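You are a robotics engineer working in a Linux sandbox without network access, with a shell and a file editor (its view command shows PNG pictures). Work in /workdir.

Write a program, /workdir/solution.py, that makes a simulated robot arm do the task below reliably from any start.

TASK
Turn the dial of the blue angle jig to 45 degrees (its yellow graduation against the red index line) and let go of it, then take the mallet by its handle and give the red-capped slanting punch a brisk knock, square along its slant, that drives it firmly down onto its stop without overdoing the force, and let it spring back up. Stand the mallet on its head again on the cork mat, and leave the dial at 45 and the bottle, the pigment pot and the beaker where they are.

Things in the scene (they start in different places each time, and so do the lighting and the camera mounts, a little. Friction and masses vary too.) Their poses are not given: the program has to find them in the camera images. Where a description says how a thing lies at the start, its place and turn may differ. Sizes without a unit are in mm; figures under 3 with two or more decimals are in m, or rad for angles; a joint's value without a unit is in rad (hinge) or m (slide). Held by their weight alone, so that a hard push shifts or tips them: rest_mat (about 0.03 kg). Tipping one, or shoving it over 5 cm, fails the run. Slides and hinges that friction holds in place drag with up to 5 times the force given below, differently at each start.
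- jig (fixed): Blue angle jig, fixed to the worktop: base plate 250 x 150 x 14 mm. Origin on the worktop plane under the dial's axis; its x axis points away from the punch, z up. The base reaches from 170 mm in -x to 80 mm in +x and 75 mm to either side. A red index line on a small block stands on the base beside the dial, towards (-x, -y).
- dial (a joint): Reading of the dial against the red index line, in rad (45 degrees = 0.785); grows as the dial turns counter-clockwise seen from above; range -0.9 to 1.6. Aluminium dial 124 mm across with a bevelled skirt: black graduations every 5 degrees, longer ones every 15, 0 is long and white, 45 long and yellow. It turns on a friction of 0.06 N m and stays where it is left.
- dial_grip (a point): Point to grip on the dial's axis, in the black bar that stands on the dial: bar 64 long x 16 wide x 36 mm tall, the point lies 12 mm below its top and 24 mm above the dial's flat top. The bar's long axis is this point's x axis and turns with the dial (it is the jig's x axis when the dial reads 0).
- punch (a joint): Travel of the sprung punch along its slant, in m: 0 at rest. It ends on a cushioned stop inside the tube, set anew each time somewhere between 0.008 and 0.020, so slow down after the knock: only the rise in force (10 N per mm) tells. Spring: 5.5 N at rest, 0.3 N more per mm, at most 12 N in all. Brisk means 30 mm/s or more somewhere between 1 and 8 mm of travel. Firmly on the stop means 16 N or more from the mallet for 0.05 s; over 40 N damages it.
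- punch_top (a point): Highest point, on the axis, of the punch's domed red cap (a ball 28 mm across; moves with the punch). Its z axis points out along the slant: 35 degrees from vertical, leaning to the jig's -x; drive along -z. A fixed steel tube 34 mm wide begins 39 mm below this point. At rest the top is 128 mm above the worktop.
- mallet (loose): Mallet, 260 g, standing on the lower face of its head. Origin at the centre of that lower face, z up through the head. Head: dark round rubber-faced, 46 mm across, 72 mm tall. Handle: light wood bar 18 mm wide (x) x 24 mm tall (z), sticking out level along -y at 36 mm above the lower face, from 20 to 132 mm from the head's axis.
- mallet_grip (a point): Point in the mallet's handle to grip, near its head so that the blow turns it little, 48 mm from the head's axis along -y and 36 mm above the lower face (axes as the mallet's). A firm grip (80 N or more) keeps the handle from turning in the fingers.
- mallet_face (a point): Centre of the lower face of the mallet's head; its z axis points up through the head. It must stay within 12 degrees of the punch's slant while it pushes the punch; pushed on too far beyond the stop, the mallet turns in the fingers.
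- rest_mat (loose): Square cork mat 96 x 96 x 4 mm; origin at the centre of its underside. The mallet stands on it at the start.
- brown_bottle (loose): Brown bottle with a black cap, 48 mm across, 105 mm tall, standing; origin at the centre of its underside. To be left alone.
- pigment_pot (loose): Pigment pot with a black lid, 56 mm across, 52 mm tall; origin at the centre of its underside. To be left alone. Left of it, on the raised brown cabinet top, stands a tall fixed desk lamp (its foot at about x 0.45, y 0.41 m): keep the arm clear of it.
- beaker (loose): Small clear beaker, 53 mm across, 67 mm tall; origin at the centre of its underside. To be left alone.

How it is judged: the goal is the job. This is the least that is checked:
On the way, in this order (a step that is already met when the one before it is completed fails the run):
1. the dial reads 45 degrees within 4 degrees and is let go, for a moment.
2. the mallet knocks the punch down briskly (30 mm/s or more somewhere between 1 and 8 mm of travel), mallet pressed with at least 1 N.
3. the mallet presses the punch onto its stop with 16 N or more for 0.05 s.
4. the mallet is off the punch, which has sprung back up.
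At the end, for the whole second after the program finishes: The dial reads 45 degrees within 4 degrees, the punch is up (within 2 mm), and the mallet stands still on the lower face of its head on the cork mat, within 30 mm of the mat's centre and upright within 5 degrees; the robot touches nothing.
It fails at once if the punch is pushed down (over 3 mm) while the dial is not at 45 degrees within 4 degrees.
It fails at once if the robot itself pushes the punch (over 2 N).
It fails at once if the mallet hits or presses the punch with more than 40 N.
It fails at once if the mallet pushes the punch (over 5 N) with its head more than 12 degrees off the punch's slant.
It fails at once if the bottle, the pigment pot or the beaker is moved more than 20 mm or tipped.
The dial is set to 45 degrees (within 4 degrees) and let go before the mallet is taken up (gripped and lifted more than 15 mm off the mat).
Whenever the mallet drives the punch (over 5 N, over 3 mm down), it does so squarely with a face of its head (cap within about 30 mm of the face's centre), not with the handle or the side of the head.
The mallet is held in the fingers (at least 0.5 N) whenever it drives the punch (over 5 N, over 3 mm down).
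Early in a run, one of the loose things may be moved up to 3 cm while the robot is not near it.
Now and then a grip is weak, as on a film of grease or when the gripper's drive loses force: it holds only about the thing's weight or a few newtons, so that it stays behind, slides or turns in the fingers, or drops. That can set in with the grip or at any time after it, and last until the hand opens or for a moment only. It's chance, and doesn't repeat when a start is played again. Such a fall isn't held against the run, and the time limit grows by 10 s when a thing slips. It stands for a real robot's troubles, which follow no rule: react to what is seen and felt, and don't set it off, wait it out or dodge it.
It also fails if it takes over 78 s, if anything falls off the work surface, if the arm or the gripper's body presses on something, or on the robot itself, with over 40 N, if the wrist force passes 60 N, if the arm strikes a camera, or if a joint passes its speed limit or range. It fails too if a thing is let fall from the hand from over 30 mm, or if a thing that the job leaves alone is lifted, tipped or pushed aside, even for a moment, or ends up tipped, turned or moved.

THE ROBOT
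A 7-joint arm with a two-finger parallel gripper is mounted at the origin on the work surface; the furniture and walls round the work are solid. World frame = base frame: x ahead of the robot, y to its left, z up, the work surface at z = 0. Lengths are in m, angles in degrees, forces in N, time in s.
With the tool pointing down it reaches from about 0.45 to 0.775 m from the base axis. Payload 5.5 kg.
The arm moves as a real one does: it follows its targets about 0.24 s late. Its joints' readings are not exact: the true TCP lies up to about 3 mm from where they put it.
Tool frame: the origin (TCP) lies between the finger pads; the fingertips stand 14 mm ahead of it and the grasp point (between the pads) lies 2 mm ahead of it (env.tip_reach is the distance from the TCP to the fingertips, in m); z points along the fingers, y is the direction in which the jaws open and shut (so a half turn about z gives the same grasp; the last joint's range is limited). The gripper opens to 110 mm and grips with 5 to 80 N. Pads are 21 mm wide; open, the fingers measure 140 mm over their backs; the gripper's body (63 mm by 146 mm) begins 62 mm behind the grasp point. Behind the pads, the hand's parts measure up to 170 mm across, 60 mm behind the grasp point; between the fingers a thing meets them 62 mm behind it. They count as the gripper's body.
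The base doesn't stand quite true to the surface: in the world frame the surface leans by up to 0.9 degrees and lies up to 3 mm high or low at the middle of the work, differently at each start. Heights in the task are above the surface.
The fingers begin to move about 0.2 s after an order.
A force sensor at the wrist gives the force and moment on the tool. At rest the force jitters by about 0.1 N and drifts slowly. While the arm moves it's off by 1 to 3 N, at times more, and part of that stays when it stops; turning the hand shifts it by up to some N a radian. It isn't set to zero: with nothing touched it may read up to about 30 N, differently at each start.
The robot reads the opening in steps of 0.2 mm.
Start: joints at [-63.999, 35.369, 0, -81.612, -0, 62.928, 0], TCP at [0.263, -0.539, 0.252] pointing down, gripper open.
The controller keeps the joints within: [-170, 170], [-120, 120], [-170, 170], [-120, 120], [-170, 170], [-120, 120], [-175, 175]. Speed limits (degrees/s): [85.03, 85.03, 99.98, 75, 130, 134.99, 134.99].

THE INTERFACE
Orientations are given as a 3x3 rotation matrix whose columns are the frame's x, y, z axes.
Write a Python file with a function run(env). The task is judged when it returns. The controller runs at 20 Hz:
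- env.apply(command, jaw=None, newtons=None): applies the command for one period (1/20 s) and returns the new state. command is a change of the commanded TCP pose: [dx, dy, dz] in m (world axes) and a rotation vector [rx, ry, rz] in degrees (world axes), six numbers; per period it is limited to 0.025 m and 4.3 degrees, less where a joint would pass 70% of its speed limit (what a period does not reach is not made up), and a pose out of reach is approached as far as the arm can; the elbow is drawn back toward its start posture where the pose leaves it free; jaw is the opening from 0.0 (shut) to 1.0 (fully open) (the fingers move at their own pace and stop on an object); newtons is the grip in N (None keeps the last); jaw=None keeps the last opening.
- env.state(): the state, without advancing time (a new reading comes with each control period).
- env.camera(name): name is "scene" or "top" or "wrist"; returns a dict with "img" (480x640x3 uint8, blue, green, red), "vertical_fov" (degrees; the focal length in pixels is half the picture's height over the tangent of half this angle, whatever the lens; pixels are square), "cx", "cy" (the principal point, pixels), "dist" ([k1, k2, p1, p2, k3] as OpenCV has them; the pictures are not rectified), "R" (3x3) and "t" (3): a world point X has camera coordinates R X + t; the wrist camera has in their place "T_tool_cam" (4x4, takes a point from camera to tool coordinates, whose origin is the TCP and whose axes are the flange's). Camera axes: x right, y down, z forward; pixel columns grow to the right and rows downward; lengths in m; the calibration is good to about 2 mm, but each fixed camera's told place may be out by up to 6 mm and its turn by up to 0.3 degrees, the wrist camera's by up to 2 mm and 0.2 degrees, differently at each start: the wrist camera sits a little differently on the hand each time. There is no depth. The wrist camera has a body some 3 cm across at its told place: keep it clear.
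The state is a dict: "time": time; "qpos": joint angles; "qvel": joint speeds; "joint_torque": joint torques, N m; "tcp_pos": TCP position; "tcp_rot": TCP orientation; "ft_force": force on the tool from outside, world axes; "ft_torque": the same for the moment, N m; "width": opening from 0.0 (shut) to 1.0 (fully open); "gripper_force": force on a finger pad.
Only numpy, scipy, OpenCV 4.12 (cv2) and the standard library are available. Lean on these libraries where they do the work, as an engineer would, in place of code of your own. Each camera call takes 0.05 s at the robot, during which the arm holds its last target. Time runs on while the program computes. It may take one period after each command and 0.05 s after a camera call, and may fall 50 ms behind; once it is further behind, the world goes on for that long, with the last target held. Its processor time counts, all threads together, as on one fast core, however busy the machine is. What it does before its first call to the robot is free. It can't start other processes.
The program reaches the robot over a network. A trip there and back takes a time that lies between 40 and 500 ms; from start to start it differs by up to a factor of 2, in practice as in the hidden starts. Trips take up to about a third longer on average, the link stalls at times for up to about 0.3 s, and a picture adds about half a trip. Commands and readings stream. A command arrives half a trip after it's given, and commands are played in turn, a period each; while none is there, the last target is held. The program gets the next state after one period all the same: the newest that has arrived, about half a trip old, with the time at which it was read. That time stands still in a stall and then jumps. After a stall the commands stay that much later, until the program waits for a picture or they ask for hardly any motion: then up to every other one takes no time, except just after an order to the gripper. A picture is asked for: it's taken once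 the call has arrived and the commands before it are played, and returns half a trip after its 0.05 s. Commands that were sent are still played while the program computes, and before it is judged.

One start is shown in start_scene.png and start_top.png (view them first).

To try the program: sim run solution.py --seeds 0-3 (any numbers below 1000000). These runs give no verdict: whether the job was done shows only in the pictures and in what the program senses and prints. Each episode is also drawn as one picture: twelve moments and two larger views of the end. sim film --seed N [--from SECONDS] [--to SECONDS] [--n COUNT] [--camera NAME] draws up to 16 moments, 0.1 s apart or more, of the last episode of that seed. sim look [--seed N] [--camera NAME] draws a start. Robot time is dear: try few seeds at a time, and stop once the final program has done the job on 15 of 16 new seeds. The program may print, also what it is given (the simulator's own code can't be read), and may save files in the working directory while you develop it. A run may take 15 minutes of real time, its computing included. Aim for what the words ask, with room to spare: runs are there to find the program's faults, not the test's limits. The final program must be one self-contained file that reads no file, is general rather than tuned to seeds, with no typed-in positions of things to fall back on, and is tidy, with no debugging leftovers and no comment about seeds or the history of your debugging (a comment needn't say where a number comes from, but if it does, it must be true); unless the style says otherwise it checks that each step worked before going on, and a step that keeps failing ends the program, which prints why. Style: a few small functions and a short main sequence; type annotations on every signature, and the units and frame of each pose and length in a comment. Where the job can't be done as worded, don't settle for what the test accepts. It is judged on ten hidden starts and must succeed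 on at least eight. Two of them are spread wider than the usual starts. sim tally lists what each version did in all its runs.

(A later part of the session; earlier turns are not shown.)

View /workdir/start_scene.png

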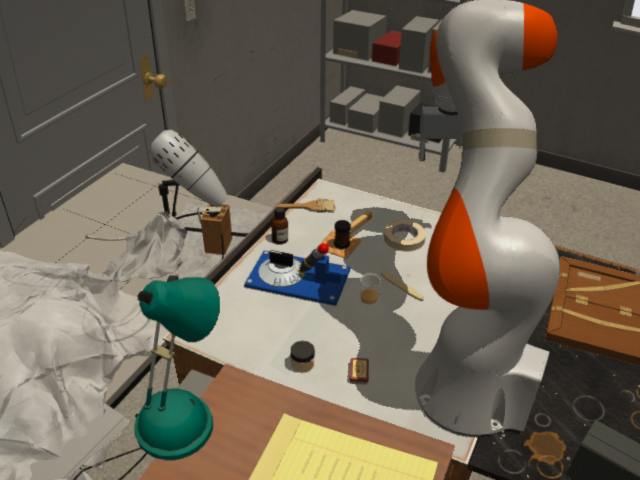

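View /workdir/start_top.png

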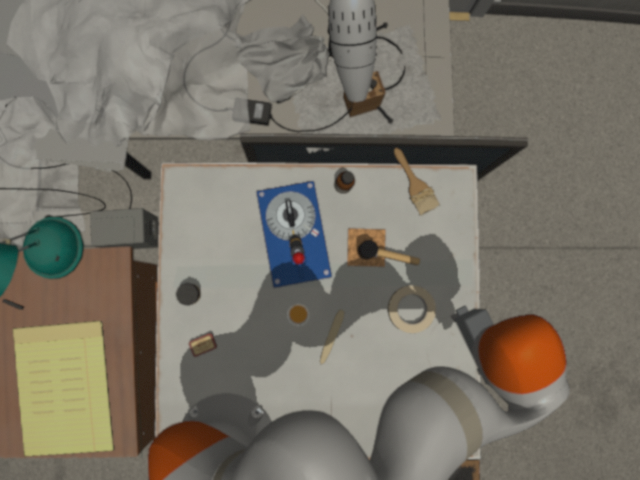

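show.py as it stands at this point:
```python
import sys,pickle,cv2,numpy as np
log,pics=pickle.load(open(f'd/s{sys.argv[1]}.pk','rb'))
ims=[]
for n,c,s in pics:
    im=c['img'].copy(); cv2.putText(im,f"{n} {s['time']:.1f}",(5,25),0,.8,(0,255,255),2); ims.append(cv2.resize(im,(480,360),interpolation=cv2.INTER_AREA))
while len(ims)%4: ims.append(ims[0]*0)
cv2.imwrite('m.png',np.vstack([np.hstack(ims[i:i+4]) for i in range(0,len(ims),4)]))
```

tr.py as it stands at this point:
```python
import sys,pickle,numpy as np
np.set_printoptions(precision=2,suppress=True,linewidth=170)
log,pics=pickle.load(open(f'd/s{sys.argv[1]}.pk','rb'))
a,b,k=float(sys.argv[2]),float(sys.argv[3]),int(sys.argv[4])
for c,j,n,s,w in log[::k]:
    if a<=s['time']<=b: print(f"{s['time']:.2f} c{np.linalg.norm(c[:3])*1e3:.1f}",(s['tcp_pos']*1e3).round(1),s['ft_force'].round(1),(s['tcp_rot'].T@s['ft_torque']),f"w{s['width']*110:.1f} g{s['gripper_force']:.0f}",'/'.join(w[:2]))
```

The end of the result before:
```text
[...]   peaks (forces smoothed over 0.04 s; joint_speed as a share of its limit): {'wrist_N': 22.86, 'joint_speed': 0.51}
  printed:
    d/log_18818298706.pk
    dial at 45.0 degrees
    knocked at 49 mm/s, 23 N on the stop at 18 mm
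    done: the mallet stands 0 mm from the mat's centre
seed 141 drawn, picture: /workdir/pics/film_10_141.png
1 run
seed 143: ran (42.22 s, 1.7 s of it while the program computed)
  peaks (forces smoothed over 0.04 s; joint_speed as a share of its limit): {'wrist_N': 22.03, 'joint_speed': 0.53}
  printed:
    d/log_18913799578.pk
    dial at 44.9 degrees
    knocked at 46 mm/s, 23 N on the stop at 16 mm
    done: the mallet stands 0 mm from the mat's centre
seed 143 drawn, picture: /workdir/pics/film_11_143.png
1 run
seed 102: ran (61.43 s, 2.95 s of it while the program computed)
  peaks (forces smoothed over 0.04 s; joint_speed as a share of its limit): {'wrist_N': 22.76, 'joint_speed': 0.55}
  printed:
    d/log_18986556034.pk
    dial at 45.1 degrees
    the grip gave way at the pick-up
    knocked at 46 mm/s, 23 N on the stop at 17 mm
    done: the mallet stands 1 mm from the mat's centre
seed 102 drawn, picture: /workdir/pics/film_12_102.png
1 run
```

```bash
cd /workdir; cat > ph.py <<'E'
import sys,pickle,numpy as np,itertools
for sd in sys.argv[1:]:
    log,pics=pickle.load(open(f'd/s{sd}.pk','rb')); z=log[0][3]['ft_force']; print('seed',sd)
    key=lambda l:[n for n in l[4] if n in('read_dial','turn_dial','read_mallet','pick_up','put_down','feel_cap','swing','press','knock','find_mallet','do_job')][0]
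    for k,g in itertools.groupby(log,key):
        g=list(g);F=np.array([np.linalg.norm(l[3]['ft_force']-z) for l in g]);Q=np.array([abs(l[3]['qpos']) for l in g]).max(0)
        print(f"  {k:12s}{g[0][3]['time']:6.1f} Fmax {F.max():5.1f} at {g[F.argmax()][3]['time']:.1f}  q4 {Q[3]:.0f} q6 {Q[5]:.0f} q7 {Q[6]:.0f} pad min {min(l[3]['gripper_force'] for l in g):.0f}")
E
python3 ph.py 112 141 102; python3 show.py 112; cp m.png m0.png; python3 show.py 102
```

View /workdir/m0.png

View /workdir/m.png

```text
seed 112
  read_dial      0.4 Fmax   4.2 at 1.7  q4 111 q6 63 q7 26 pad min 0
  turn_dial      4.1 Fmax  40.7 at 9.4  q4 102 q6 50 q7 39 pad min 0
  read_dial     10.6 Fmax   3.3 at 10.8  q4 102 q6 49 q7 23 pad min 0
  read_mallet   12.5 Fmax   4.9 at 13.8  q4 102 q6 56 q7 39 pad min 0
  pick_up       15.1 Fmax   3.9 at 19.6  q4 86 q6 86 q7 40 pad min 0
  knock         20.5 Fmax   6.5 at 20.9  q4 115 q6 92 q7 37 pad min 80
  feel_cap      25.3 Fmax   3.4 at 25.8  q4 113 q6 43 q7 29 pad min 80
  swing         26.9 Fmax   4.6 at 28.2  q4 113 q6 43 q7 28 pad min 80
  press         28.2 Fmax  22.4 at 29.0  q4 112 q6 42 q7 27 pad min 80
  knock         29.0 Fmax  22.8 at 29.1  q4 112 q6 43 q7 27 pad min 80
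  put_down      30.2 Fmax   8.4 at 36.5  q4 114 q6 97 q7 35 pad min 0
  read_mallet   37.8 Fmax   2.3 at 39.3  q4 85 q6 88 q7 48 pad min 0
seed 141
  read_dial      0.6 Fmax   4.6 at 1.6  q4 101 q6 63 q7 19 pad min 0
  turn_dial      3.9 Fmax   6.4 at 6.4  q4 87 q6 56 q7 32 pad min 0
  read_dial     10.0 Fmax   3.2 at 10.3  q4 86 q6 57 q7 33 pad min 0
  read_mallet   12.2 Fmax   3.3 at 14.9  q4 95 q6 56 q7 143 pad min 0
  pick_up       16.9 Fmax   3.6 at 17.6  q4 114 q6 52 q7 145 pad min 0
  knock         21.1 Fmax   5.7 at 21.7  q4 114 q6 51 q7 135 pad min 80
  feel_cap      26.8 Fmax   3.3 at 28.9  q4 111 q6 29 q7 31 pad min 80
  swing         28.9 Fmax   5.2 at 30.3  q4 111 q6 28 q7 27 pad min 80
  press         30.4 Fmax  22.1 at 33.5  q4 110 q6 27 q7 25 pad min 80
  knock         33.5 Fmax  22.5 at 33.7  q4 111 q6 27 q7 22 pad min 80
  put_down      34.8 Fmax  17.6 at 42.2  q4 114 q6 53 q7 128 pad min 0
  read_mallet   43.5 Fmax   3.8 at 44.3  q4 114 q6 51 q7 150 pad min 0
seed 102
  read_dial      0.6 Fmax   4.1 at 1.9  q4 106 q6 63 q7 15 pad min 0
  turn_dial      4.0 Fmax  41.0 at 6.4  q4 97 q6 52 q7 35 pad min 0
  read_dial     10.3 Fmax   2.7 at 10.5  q4 98 q6 50 q7 36 pad min 0
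  read_mallet   12.5 Fmax   3.3 at 13.4  q4 98 q6 53 q7 39 pad min 0
  pick_up       15.2 Fmax   2.8 at 16.1  q4 91 q6 53 q7 41 pad min 0
  read_mallet   19.6 Fmax   2.2 at 20.1  q4 91 q6 52 q7 44 pad min 0
  pick_up       21.9 Fmax   3.8 at 25.4  q4 92 q6 52 q7 44 pad min 0
  do_job        26.1 Fmax   4.8 at 26.7  q4 89 q6 47 q7 43 pad min 80
  put_down      26.8 Fmax  11.4 at 31.7  q4 92 q6 54 q7 57 pad min 0
  read_mallet   32.8 Fmax   3.0 at 33.0  q4 94 q6 51 q7 59 pad min 0
  pick_up       34.7 Fmax   4.5 at 35.7  q4 94 q6 66 q7 59 pad min 0
  knock         39.2 Fmax   5.5 at 39.6  q4 118 q6 74 q7 44 pad min 80
  feel_cap      43.1 Fmax   2.7 at 44.5  q4 116 q6 34 q7 19 pad min 80
  swing         44.8 Fmax   5.6 at 46.2  q4 116 q6 34 q7 17 pad min 80
  press         46.3 Fmax  22.4 at 49.0  q4 115 q6 32 q7 15 pad min 80
  knock         49.0 Fmax  22.9 at 49.2  q4 116 q6 33 q7 13 pad min 80
  put_down      50.3 Fmax  13.2 at 56.6  q4 117 q6 73 q7 49 pad min 0
  read_mallet   57.9 Fmax   3.7 at 58.1  q4 95 q6 59 q7 73 pad min 0
```

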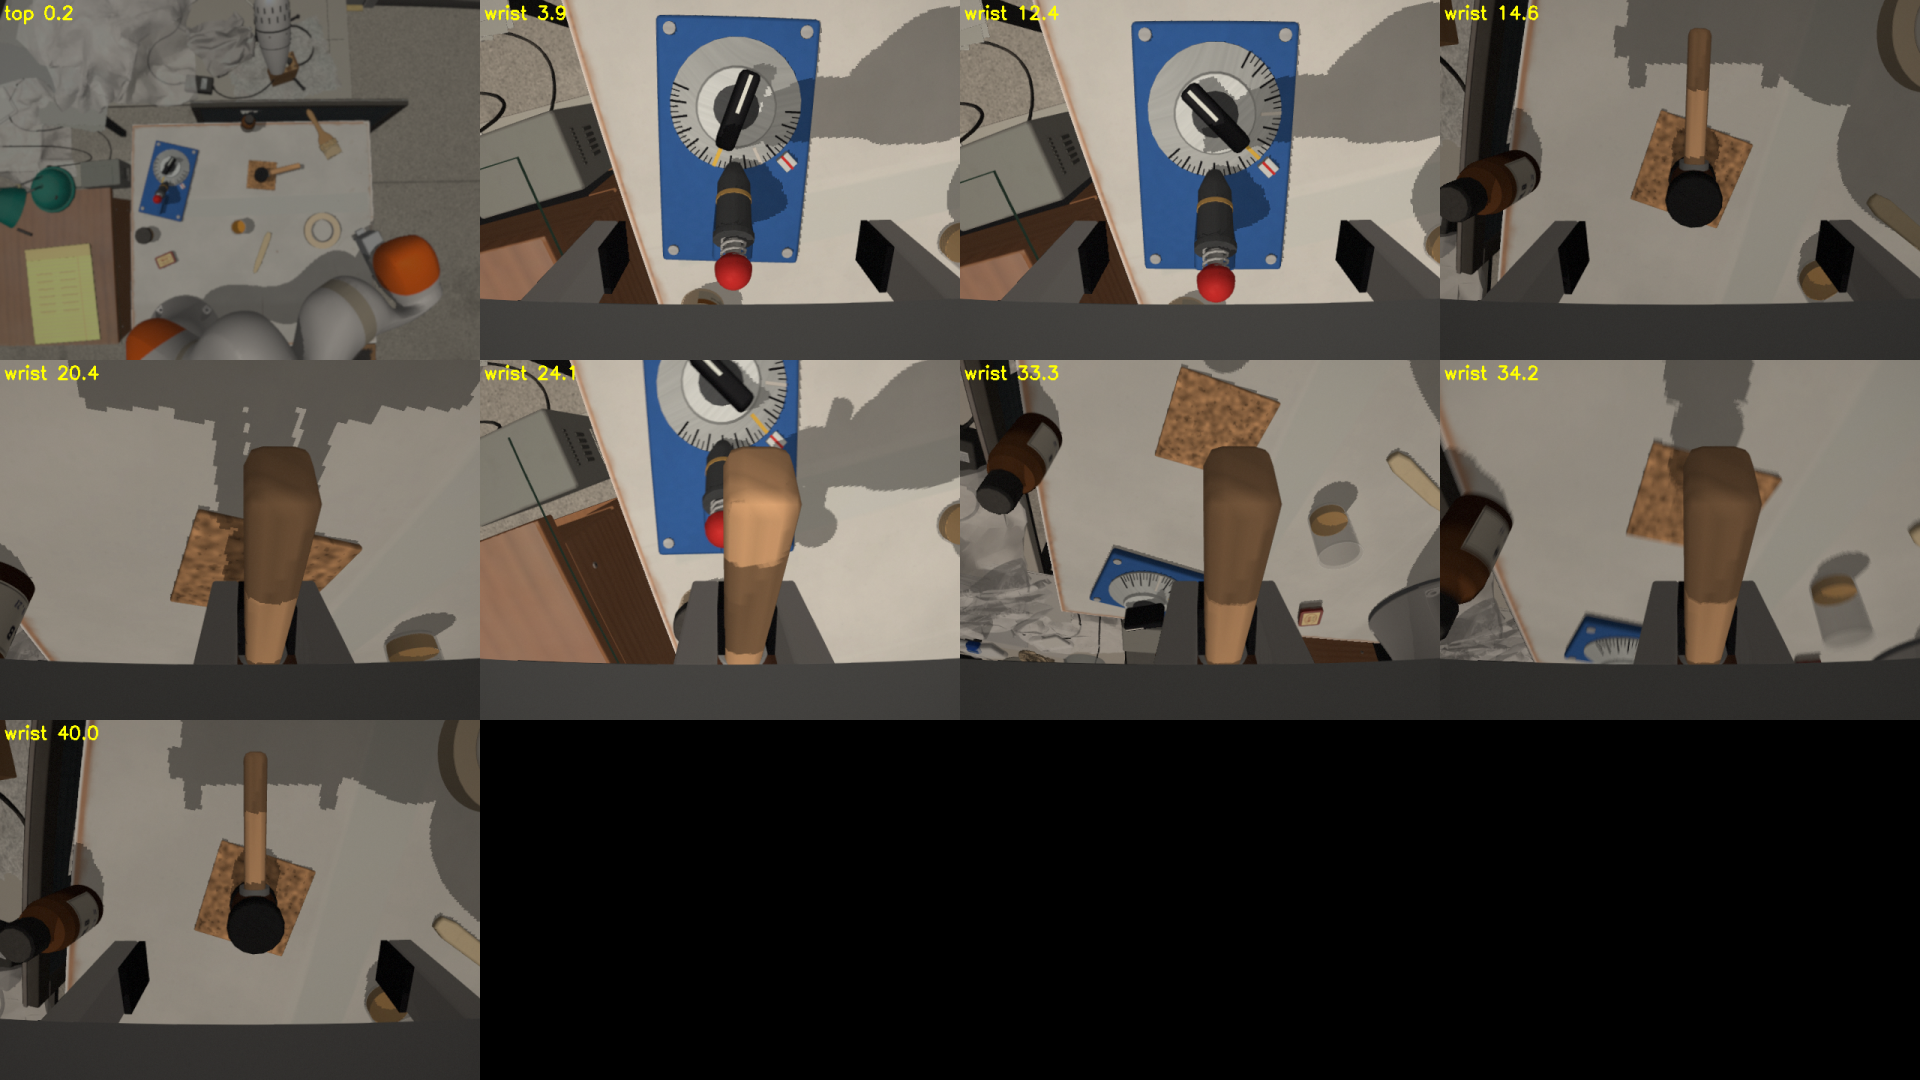

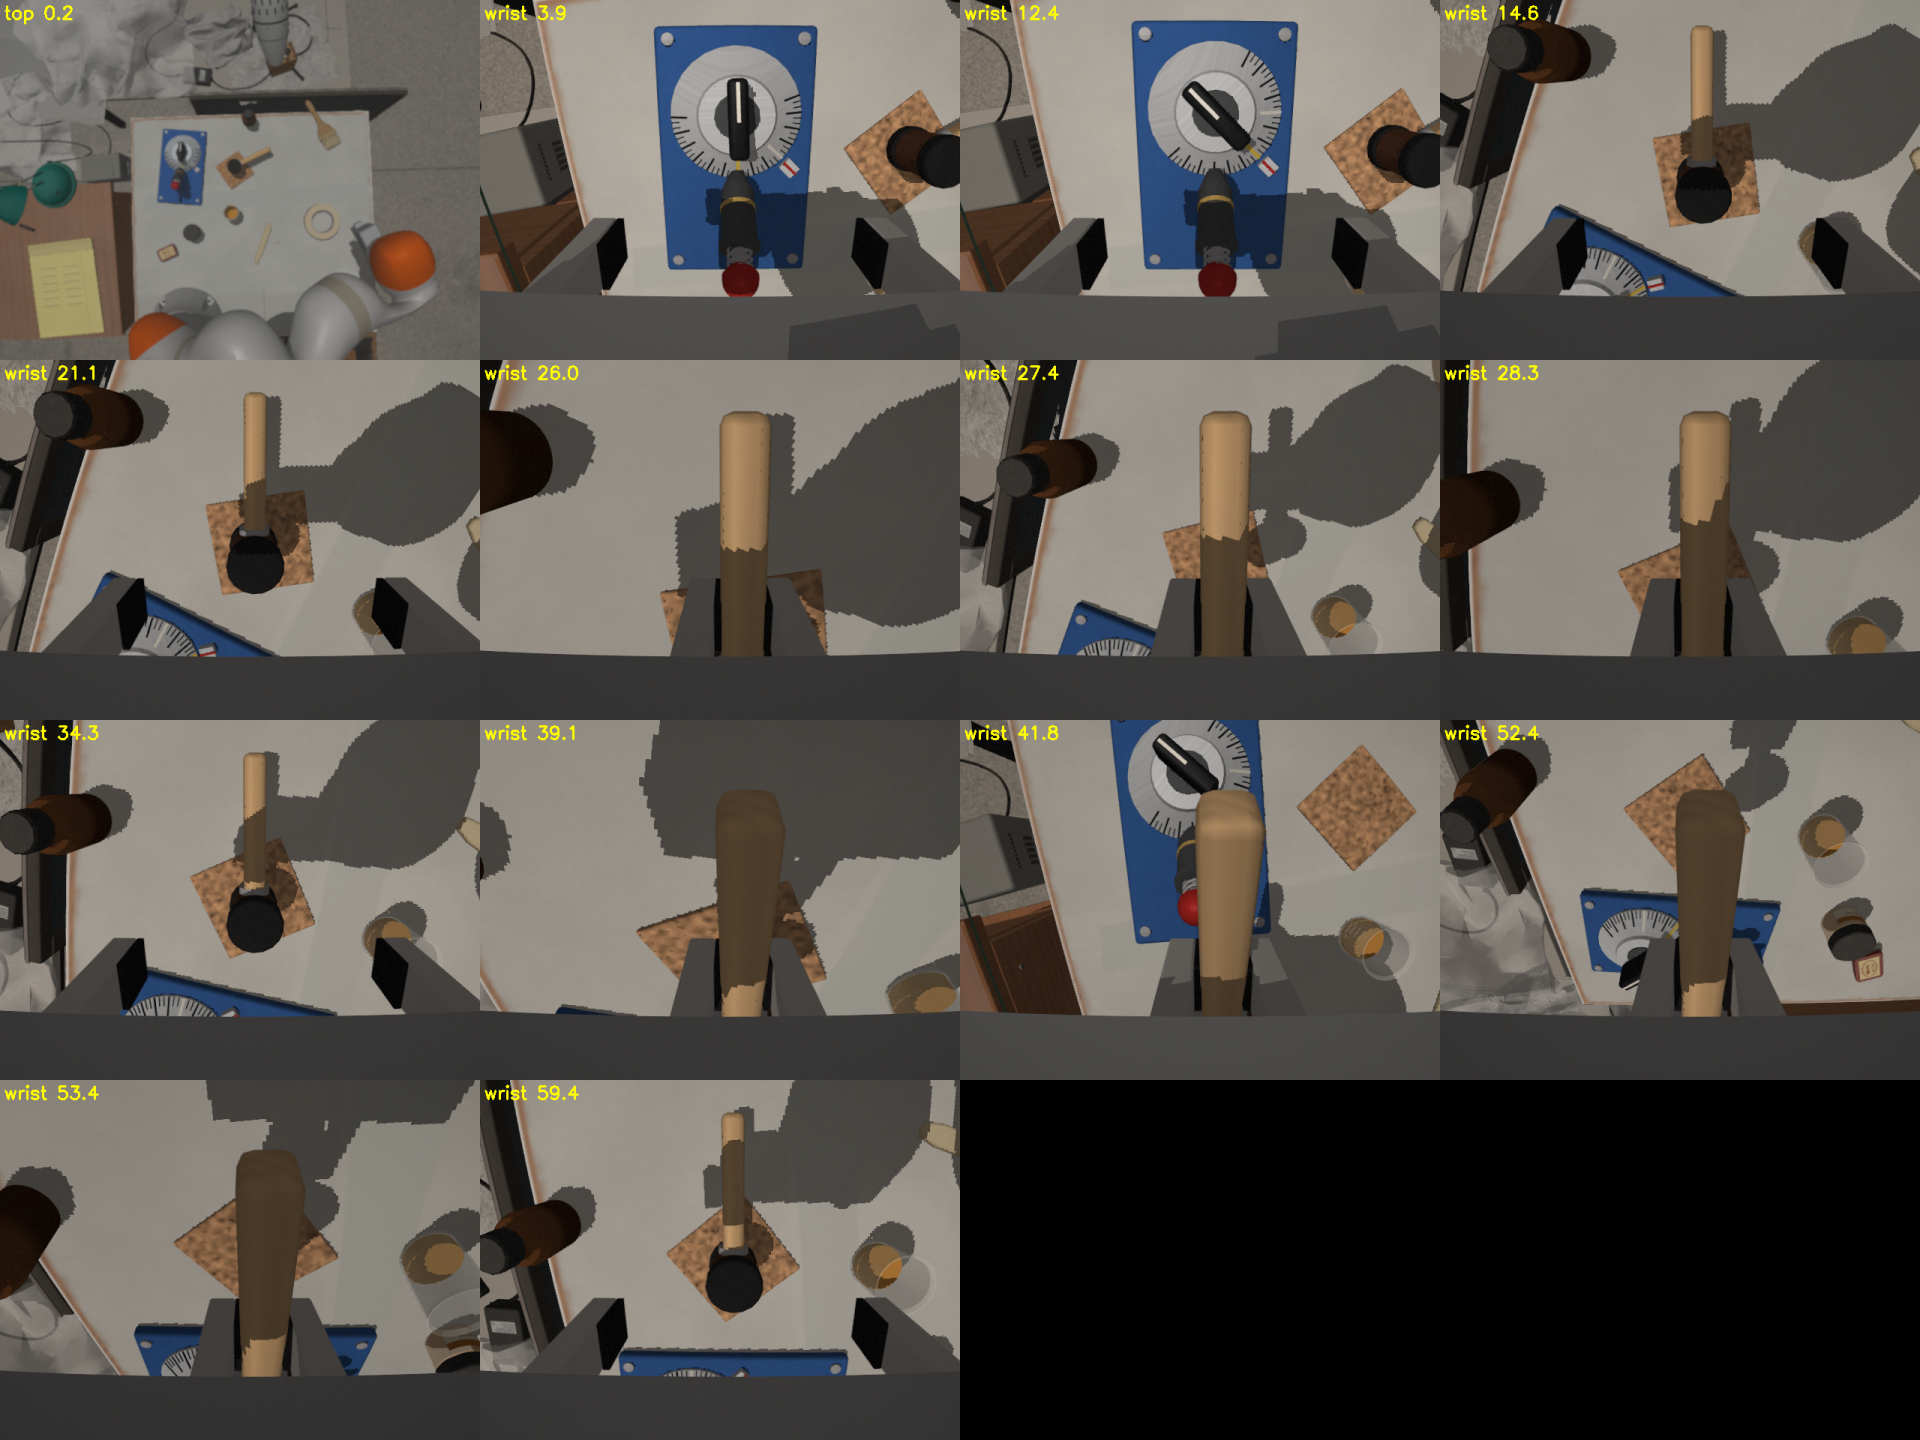

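```bash
cd /workdir; python3 tr.py 112 5.8 10 2;echo; python3 tr.py 102 5.8 10 2; python3 tr.py 141 40.5 43 2
```

```text
5.83 c0.0 [552.1  39.4  60.9] [11.5 -1.8 -7.9] [0.12 0.1  0.11] w46.1 g0 jaws/turn_dial
5.97 c0.0 [552.1  39.4  60.7] [11.5 -1.8 -7.7] [0.1  0.1  0.11] w46.1 g0 jaws/turn_dial
6.06 c0.0 [552.1  39.4  60.7] [11.5 -1.8 -7.8] [0.12 0.11 0.11] w46.1 g0 jaws/turn_dial
6.16 c0.0 [552.1  39.4  60.6] [11.4 -1.8 -7.7] [0.12 0.1  0.11] w46.1 g0 jaws/turn_dial
6.26 c0.0 [552.1  39.4  60.6] [11.5 -1.8 -7.7] [0.12 0.1  0.11] w36.9 g0 jaws/turn_dial
6.35 c0.0 [551.9  39.1  60.6] [ 9.2 -4.1 -4.7] [ 0.73 -0.    0.25] w15.9 g22 jaws/turn_dial
6.46 c0.0 [552.   39.2  60.6] [ 8.7 -4.8 -5. ] [0.77 0.21 0.24] w15.9 g22 jaws/turn_dial
6.56 c0.0 [552.   39.2  60.6] [ 8.8 -4.7 -4.9] [0.77 0.22 0.24] w15.9 g22 force/turn_dial
6.66 c0.0 [552.   39.2  60.7] [ 8.8 -4.7 -5. ] [0.75 0.22 0.24] w15.9 g22 glide/turn_dial
6.75 c0.0 [551.9  39.2  60.6] [ 8.7 -4.7 -5. ] [0.77 0.22 0.24] w15.9 g22 glide/turn_dial
6.86 c0.0 [551.9  39.2  60.6] [ 8.8 -4.8 -5.1] [0.75 0.22 0.24] w15.9 g22 glide/turn_dial
6.96 c0.0 [551.9  39.2  60.6] [ 9.  -4.5 -5.3] [0.77 0.22 0.37] w15.9 g22 glide/turn_dial
7.07 c0.0 [552.   39.2  60.6] [ 9.8 -4.4 -5.3] [0.65 0.22 0.4 ] w15.9 g22 glide/turn_dial
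7.16 c0.0 [552.   39.2  60.6] [10.5 -2.7 -5.3] [0.43 0.24 0.42] w15.9 g22 glide/turn_dial
7.27 c0.0 [552.1  39.4  60.6] [12.   0.8 -5.2] [-0.11  0.17  0.47] w15.9 g22 glide/turn_dial
7.36 c0.0 [552.2  39.6  60.7] [13.1  2.5 -5.6] [-0.7   0.02  0.53] w15.9 g22 glide/turn_dial
7.46 c0.0 [552.3  39.9  60.7] [15.6  7.5 -7.3] [-1.45 -0.22  0.57] w15.9 g22 glide/turn_dial
7.57 c0.0 [552.4  40.2  60.7] [18.3 12.7 -8.2] [-2.34 -0.58  0.64] w15.9 g22 glide/turn_dial
7.65 c0.0 [552.4  40.5  60.7] [17.6 17.  -8.7] [-2.99 -0.94  0.69] w15.9 g22 glide/turn_dial
7.75 c0.0 [552.4  40.8  60.7] [16.9 22.5 -8.1] [-3.77 -1.47  0.72] w15.9 g22 glide/turn_dial
7.85 c0.0 [552.4  41.2  60.7] [16.4 28.  -9.2] [-4.41 -2.01  0.77] w16.1 g22 glide/turn_dial
7.96 c0.0 [552.3  41.5  60.7] [ 15.1  31.1 -11.5] [-4.95 -2.6   0.79] w16.1 g22 settle/turn_dial
8.04 c0.0 [552.3  41.7  60.7] [ 14.7  34.7 -11. ] [-5.25 -2.94  0.8 ] w16.1 g22 settle/turn_dial
8.16 c0.0 [552.2  41.9  60.7] [ 12.6  35.8 -10.1] [-5.48 -3.31  0.8 ] w16.1 g22 settle/turn_dial
8.26 c0.0 [552.2  42.   60.7] [ 13.3  37.1 -11.1] [-5.56 -3.56  0.81] w16.1 g22 settle/turn_dial
8.37 c0.0 [552.2  42.   60.7] [ 12.9  37.6 -11.4] [-5.57 -3.66  0.82] w16.1 g22 settle/turn_dial
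8.47 c0.0 [552.2  42.   60.7] [ 12.7  37.8 -10.9] [-5.58 -3.7   0.81] w16.1 g22 settle/turn_dial
8.57 c0.0 [552.1  42.1  60.7] [ 12.7  37.8 -11.3] [-5.59 -3.72  0.82] w16.1 g22 settle/turn_dial
8.66 c0.0 [552.1  42.1  60.7] [ 12.9  37.9 -11.2] [-5.6  -3.75  0.82] w16.1 g22 settle/turn_dial
8.76 c0.0 [552.1  42.   60.7] [ 12.6  37.9 -11.2] [-5.62 -3.75  0.81] w16.1 g22 settle/turn_dial
8.86 c0.0 [552.1  42.1  60.7] [ 12.6  38.  -11.3] [-5.63 -3.75  0.81] w16.1 g22 settle/turn_dial
8.97 c0.0 [552.1  42.1  60.7] [ 12.8  38.1 -11.6] [-5.63 -3.77  0.82] w16.1 g22 settle/turn_dial
9.06 c0.0 [552.1  42.1  60.7] [ 12.7  38.2 -11.6] [-5.65 -3.77  0.82] w16.1 g22 jaws/turn_dial
9.17 c0.0 [552.1  42.1  60.7] [ 12.6  38.3 -11.9] [-5.66 -3.78  0.82] w16.1 g22 jaws/turn_dial
9.27 c0.0 [552.1  42.1  60.7] [ 12.9  38.4 -12.1] [-5.68 -3.81  0.8 ] w16.1 g20 jaws/turn_dial
9.36 c0.0 [552.1  42.1  60.7] [ 12.9  38.5 -12.1] [-5.68 -3.81  0.79] w16.1 g20 jaws/turn_dial
9.47 c0.0 [551.9  40.1  60.7] [11.1 -3.2 -7.1] [0.36 0.16 0.38] w27.7 g0 jaws/turn_dial
9.56 c0.0 [551.9  39.1  60.6] [11.2 -2.  -7.9] [0.25 0.12 0.38] w43.3 g0 jaws/turn_dial
9.67 c0.0 [551.9  39.1  60.6] [11.2 -2.  -7.9] [0.24 0.11 0.38] w45.7 g0 jaws/turn_dial
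9.76 c0.0 [551.9  39.   60.6] [11.3 -1.9 -7.9] [0.24 0.12 0.38] w45.9 g0 jaws/turn_dial
9.87 c0.0 [551.9  39.1  60.6] [11.1 -2.1 -7.9] [0.24 0.13 0.38] w46.1 g0 jaws/turn_dial
9.96 c0.0 [551.9  39.1  60.6] [11.  -2.  -7.9] [0.25 0.12 0.38] w46.1 g0 jaws/turn_dial

5.86 c0.0 [576.1   0.6  63.1] [ 9.2 -6.9 -1.1] [ 0.02 -0.06 -0.04] w46.1 g0 jaws/turn_dial
5.97 c0.0 [576.    0.6  62.9] [ 9.4 -7.2 -1.1] [ 0.03 -0.05 -0.05] w46.1 g0 jaws/turn_dial
6.05 c0.0 [576.    0.6  62.8] [ 9.2 -7.1 -1.3] [ 0.01 -0.04 -0.05] w46.1 g0 jaws/turn_dial
6.16 c0.0 [576.    0.6  62.8] [ 9.2 -7.  -1.2] [ 0.01 -0.05 -0.05] w46.1 g0 jaws/turn_dial
6.27 c0.0 [576.    0.6  62.8] [ 9.2 -7.1 -1.3] [ 0.02 -0.05 -0.05] w44.3 g0 jaws/turn_dial
6.37 c0.0 [576.    0.5  62.8] [  9.8 -47.9   0. ] [ 7.97 -0.66  0.07] w15.9 g22 jaws/turn_dial
6.47 c0.0 [576.   -0.1  62.8] [  9.3 -15.4  -0.8] [ 1.17 -0.07  0.03] w15.9 g22 jaws/turn_dial
6.57 c0.0 [576.   -0.   62.8] [  9.3 -15.5  -0.8] [ 1.18 -0.06  0.03] w15.9 g22 jaws/turn_dial
6.65 c0.0 [576.   -0.   62.8] [  9.2 -15.4  -0.8] [ 1.18 -0.04  0.02] w15.9 g22 force/turn_dial
6.77 c0.0 [576.   -0.   62.8] [  9.2 -15.4  -0.9] [ 1.18 -0.04  0.02] w15.9 g22 glide/turn_dial
6.86 c0.0 [576.   -0.   62.8] [  9.1 -15.4  -0.8] [ 1.18 -0.05  0.03] w15.9 g22 glide/turn_dial
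6.97 c0.1 [576.   -0.   62.8] [  9.2 -15.3  -0.9] [ 1.18 -0.05  0.03] w15.9 g22 glide/turn_dial
7.06 c0.1 [576.   -0.   62.8] [  8.9 -15.   -1.4] [ 1.19 -0.08  0.22] w15.9 g22 glide/turn_dial
7.17 c0.1 [576.   -0.   62.8] [  8.4 -14.1  -0.4] [ 1.01 -0.    0.24] w15.9 g22 glide/turn_dial
7.27 c0.1 [576.    0.1  62.8] [  8.4 -11.7   0.5] [0.59 0.04 0.25] w15.9 g22 glide/turn_dial
7.37 c0.0 [576.    0.2  62.8] [ 8.4 -7.8  1.6] [-0.05  0.02  0.26] w15.9 g22 glide/turn_dial
7.46 c0.0 [576.    0.4  62.8] [ 8.6 -4.   3.2] [-0.77 -0.08  0.28] w15.9 g22 glide/turn_dial
7.55 c0.0 [575.9   0.6  62.8] [ 6.4 -0.1  5.4] [-1.52 -0.26  0.28] w15.9 g22 settle/turn_dial
7.67 c0.0 [575.9   0.8  62.8] [6.7 4.9 7. ] [-2.39 -0.6   0.3 ] w15.9 g22 settle/turn_dial
7.76 c0.0 [575.8   0.9  62.9] [3.8 7.6 6. ] [-2.94 -0.88  0.29] w15.9 g22 settle/turn_dial
7.87 c0.0 [575.7   1.1  62.9] [ 3.6 10.3  7.1] [-3.31 -1.12  0.28] w15.9 g22 settle/turn_dial
7.96 c0.0 [575.7   1.1  62.9] [ 2.4 10.6  7.7] [-3.46 -1.25  0.28] w15.9 g22 settle/turn_dial
8.05 c0.0 [575.7   1.1  62.8] [ 2.4 11.   5.9] [-3.5  -1.4   0.29] w15.9 g22 settle/turn_dial
8.17 c0.0 [575.7   1.2  62.9] [ 2.3 11.1  6.5] [-3.53 -1.43  0.29] w15.9 g22 settle/turn_dial
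8.27 c0.0 [575.7   1.2  62.9] [ 2.2 11.4  6.6] [-3.56 -1.45  0.28] w15.9 g22 settle/turn_dial
8.36 c0.0 [575.7   1.2  62.9] [ 2.1 11.5  6.4] [-3.57 -1.46  0.28] w15.9 g22 settle/turn_dial
8.47 c0.0 [575.6   1.2  62.8] [ 2.2 11.4  6.3] [-3.57 -1.47  0.29] w15.9 g22 settle/turn_dial
8.57 c0.0 [575.6   1.2  62.8] [ 2.1 11.5  6.2] [-3.58 -1.46  0.29] w15.9 g22 settle/turn_dial
8.66 c0.0 [575.7   1.2  62.8] [ 2.1 11.6  6.3] [-3.57 -1.47  0.29] w15.9 g22 settle/turn_dial
8.77 c0.0 [575.6   1.2  62.8] [ 2.  11.4  6. ] [-3.58 -1.48  0.28] w15.9 g22 jaws/turn_dial
8.87 c0.0 [575.6   1.2  62.8] [ 2.1 11.5  6. ] [-3.59 -1.48  0.28] w15.9 g22 jaws/turn_dial
8.97 c0.0 [575.6   1.2  62.8] [ 2.2 11.6  5.8] [-3.58 -1.49  0.27] w15.9 g20 jaws/turn_dial
9.06 c0.0 [575.6   1.2  62.8] [ 2.2 11.6  5.6] [-3.59 -1.47  0.27] w15.9 g20 jaws/turn_dial
9.17 c0.0 [575.7   1.2  62.8] [10.3 -5.9 -1.1] [ 0.01 -0.14 -0.06] w17.5 g0 jaws/turn_dial
9.27 c0.0 [576.   -0.2  62.8] [ 9.2 -7.4 -1.3] [ 0.06 -0.02 -0.06] w40.4 g0 jaws/turn_dial
9.37 c0.0 [576.   -0.2  62.8] [ 9.5 -7.  -1.2] [ 0.05 -0.02 -0.07] w45.4 g0 jaws/turn_dial
9.47 c0.0 [576.   -0.2  62.8] [ 9.3 -6.9 -1.3] [ 0.05 -0.02 -0.05] w45.9 g0 jaws/turn_dial
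9.56 c0.0 [576.   -0.2  62.8] [ 9.5 -7.  -1.3] [ 0.04 -0.03 -0.06] w46.1 g0 jaws/turn_dial
9.66 c0.0 [576.   -0.3  62.8] [ 9.3 -7.  -1.4] [ 0.05 -0.02 -0.07] w46.1 g0 jaws/turn_dial
9.77 c1.8 [576.   -0.3  62.8] [ 9.3 -7.  -1.4] [ 0.05 -0.03 -0.07] w46.1 g0 glide/turn_dial
9.85 c8.4 [576.   -0.2  62.8] [ 9.3 -7.  -1.2] [ 0.04 -0.03 -0.06] w46.1 g0 glide/turn_dial
9.96 c12.3 [576.   -0.3  62.8] [ 9.2 -7.  -1.3] [ 0.05 -0.03 -0.06] w46.1 g0 glide/turn_dial
40.52 c0.0 [ 476.1 -204.1   46.3] [  6.8 -11.7  -2.1] [ 0.02 -0.6  -0.39] w17.7 g80 force/__init__
40.61 c0.5 [ 476.1 -204.1   46.2] [  6.9 -11.9  -1.9] [ 0.02 -0.6  -0.4 ] w17.7 g80 creep/touch
40.71 c0.0 [ 476.1 -204.2   46.2] [  6.9 -11.9  -2. ] [ 0.   -0.61 -0.39] w17.7 g80 creep/touch
40.83 c0.0 [ 476.1 -204.1   46.1] [  6.8 -12.   -2. ] [ 0.   -0.6  -0.39] w17.7 g80 creep/touch
40.90 c0.2 [ 476.1 -204.1   45.7] [  6.8 -12.3  -1.7] [ 0.01 -0.6  -0.4 ] w17.7 g80 creep/touch
41.02 c0.3 [ 476.  -204.2   45.3] [  6.8 -12.   -2.1] [ 0.01 -0.61 -0.39] w17.7 g80 creep/touch
41.12 c0.1 [ 476.  -204.1   45.1] [  6.8 -12.   -2. ] [ 0.01 -0.6  -0.39] w17.7 g80 creep/touch
41.22 c0.1 [ 476.1 -204.1   44.9] [  7.  -11.9  -2. ] [ 0.01 -0.61 -0.39] w17.7 g80 creep/touch
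41.33 c0.2 [ 476.  -204.1   44.5] [  6.8 -12.1  -1.9] [ 0.02 -0.61 -0.38] w17.7 g80 creep/touch
41.42 c0.1 [ 476.  -204.2   44.2] [  6.8 -11.8  -1.9] [ 0.01 -0.61 -0.39] w17.7 g80 creep/touch
41.52 c0.1 [ 476.1 -204.1   43.9] [  6.7 -11.8  -2.1] [ 0.   -0.6  -0.39] w17.7 g80 creep/touch
41.62 c0.1 [ 476.  -204.1   43.6] [  6.7 -11.8  -2. ] [ 0.02 -0.61 -0.38] w17.7 g80 creep/touch
41.73 c0.1 [ 476.  -204.1   43.4] [  6.8 -11.6  -1.8] [ 0.01 -0.61 -0.39] w17.7 g80 creep/touch
41.82 c0.1 [ 476.1 -204.1   43.1] [  6.7 -11.6  -2. ] [ 0.02 -0.61 -0.38] w17.7 g80 creep/touch
41.92 c0.1 [ 476.1 -204.1   42.8] [  6.9 -11.7  -1.8] [ 0.01 -0.61 -0.39] w17.7 g80 creep/touch
42.01 c1.1 [ 476.1 -204.2   42.6] [  4.7 -11.8   3.4] [ 0.12 -0.51 -0.38] w17.7 g80 put_down/do_job
42.12 c0.0 [ 476.2 -204.2   42.4] [  1.5 -11.   12.9] [ 0.31 -0.36 -0.38] w17.7 g80 jaws/let_go
42.22 c0.0 [ 476.2 -204.2   42.3] [  0.3 -10.4  16.2] [ 0.41 -0.33 -0.39] w17.8 g40 jaws/let_go
42.32 c0.0 [ 476.2 -204.2   42.4] [  5.5 -11.    8. ] [ 0.29  0.03 -0.39] w17.8 g40 jaws/let_go
42.41 c0.0 [ 476.2 -204.2   42.5] [  7.  -11.8  -0.1] [ 0.01 -0.42 -0.4 ] w20.8 g0 jaws/let_go
42.52 c0.0 [ 476.1 -204.2   42.6] [  6.9 -11.8   0.3] [ 0.01 -0.4  -0.39] w43.1 g0 jaws/let_go
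42.62 c0.0 [ 476.  -204.2   42.6] [  6.8 -11.8   0.2] [ 0.01 -0.39 -0.38] w45.7 g0 jaws/let_go
42.71 c0.0 [ 476.  -204.2   42.7] [  6.9 -11.8   0.3] [ 0.02 -0.39 -0.39] w45.9 g0 jaws/let_go
42.82 c0.0 [ 476.  -204.2   42.6] [  6.8 -11.7   0.2] [ 0.01 -0.39 -0.39] w46.1 g0 jaws/let_go
42.92 c0.0 [ 476.  -204.2   42.7] [  6.8 -11.8   0.2] [ 0.01 -0.39 -0.39] w46.1 g0 jaws/let_go
```

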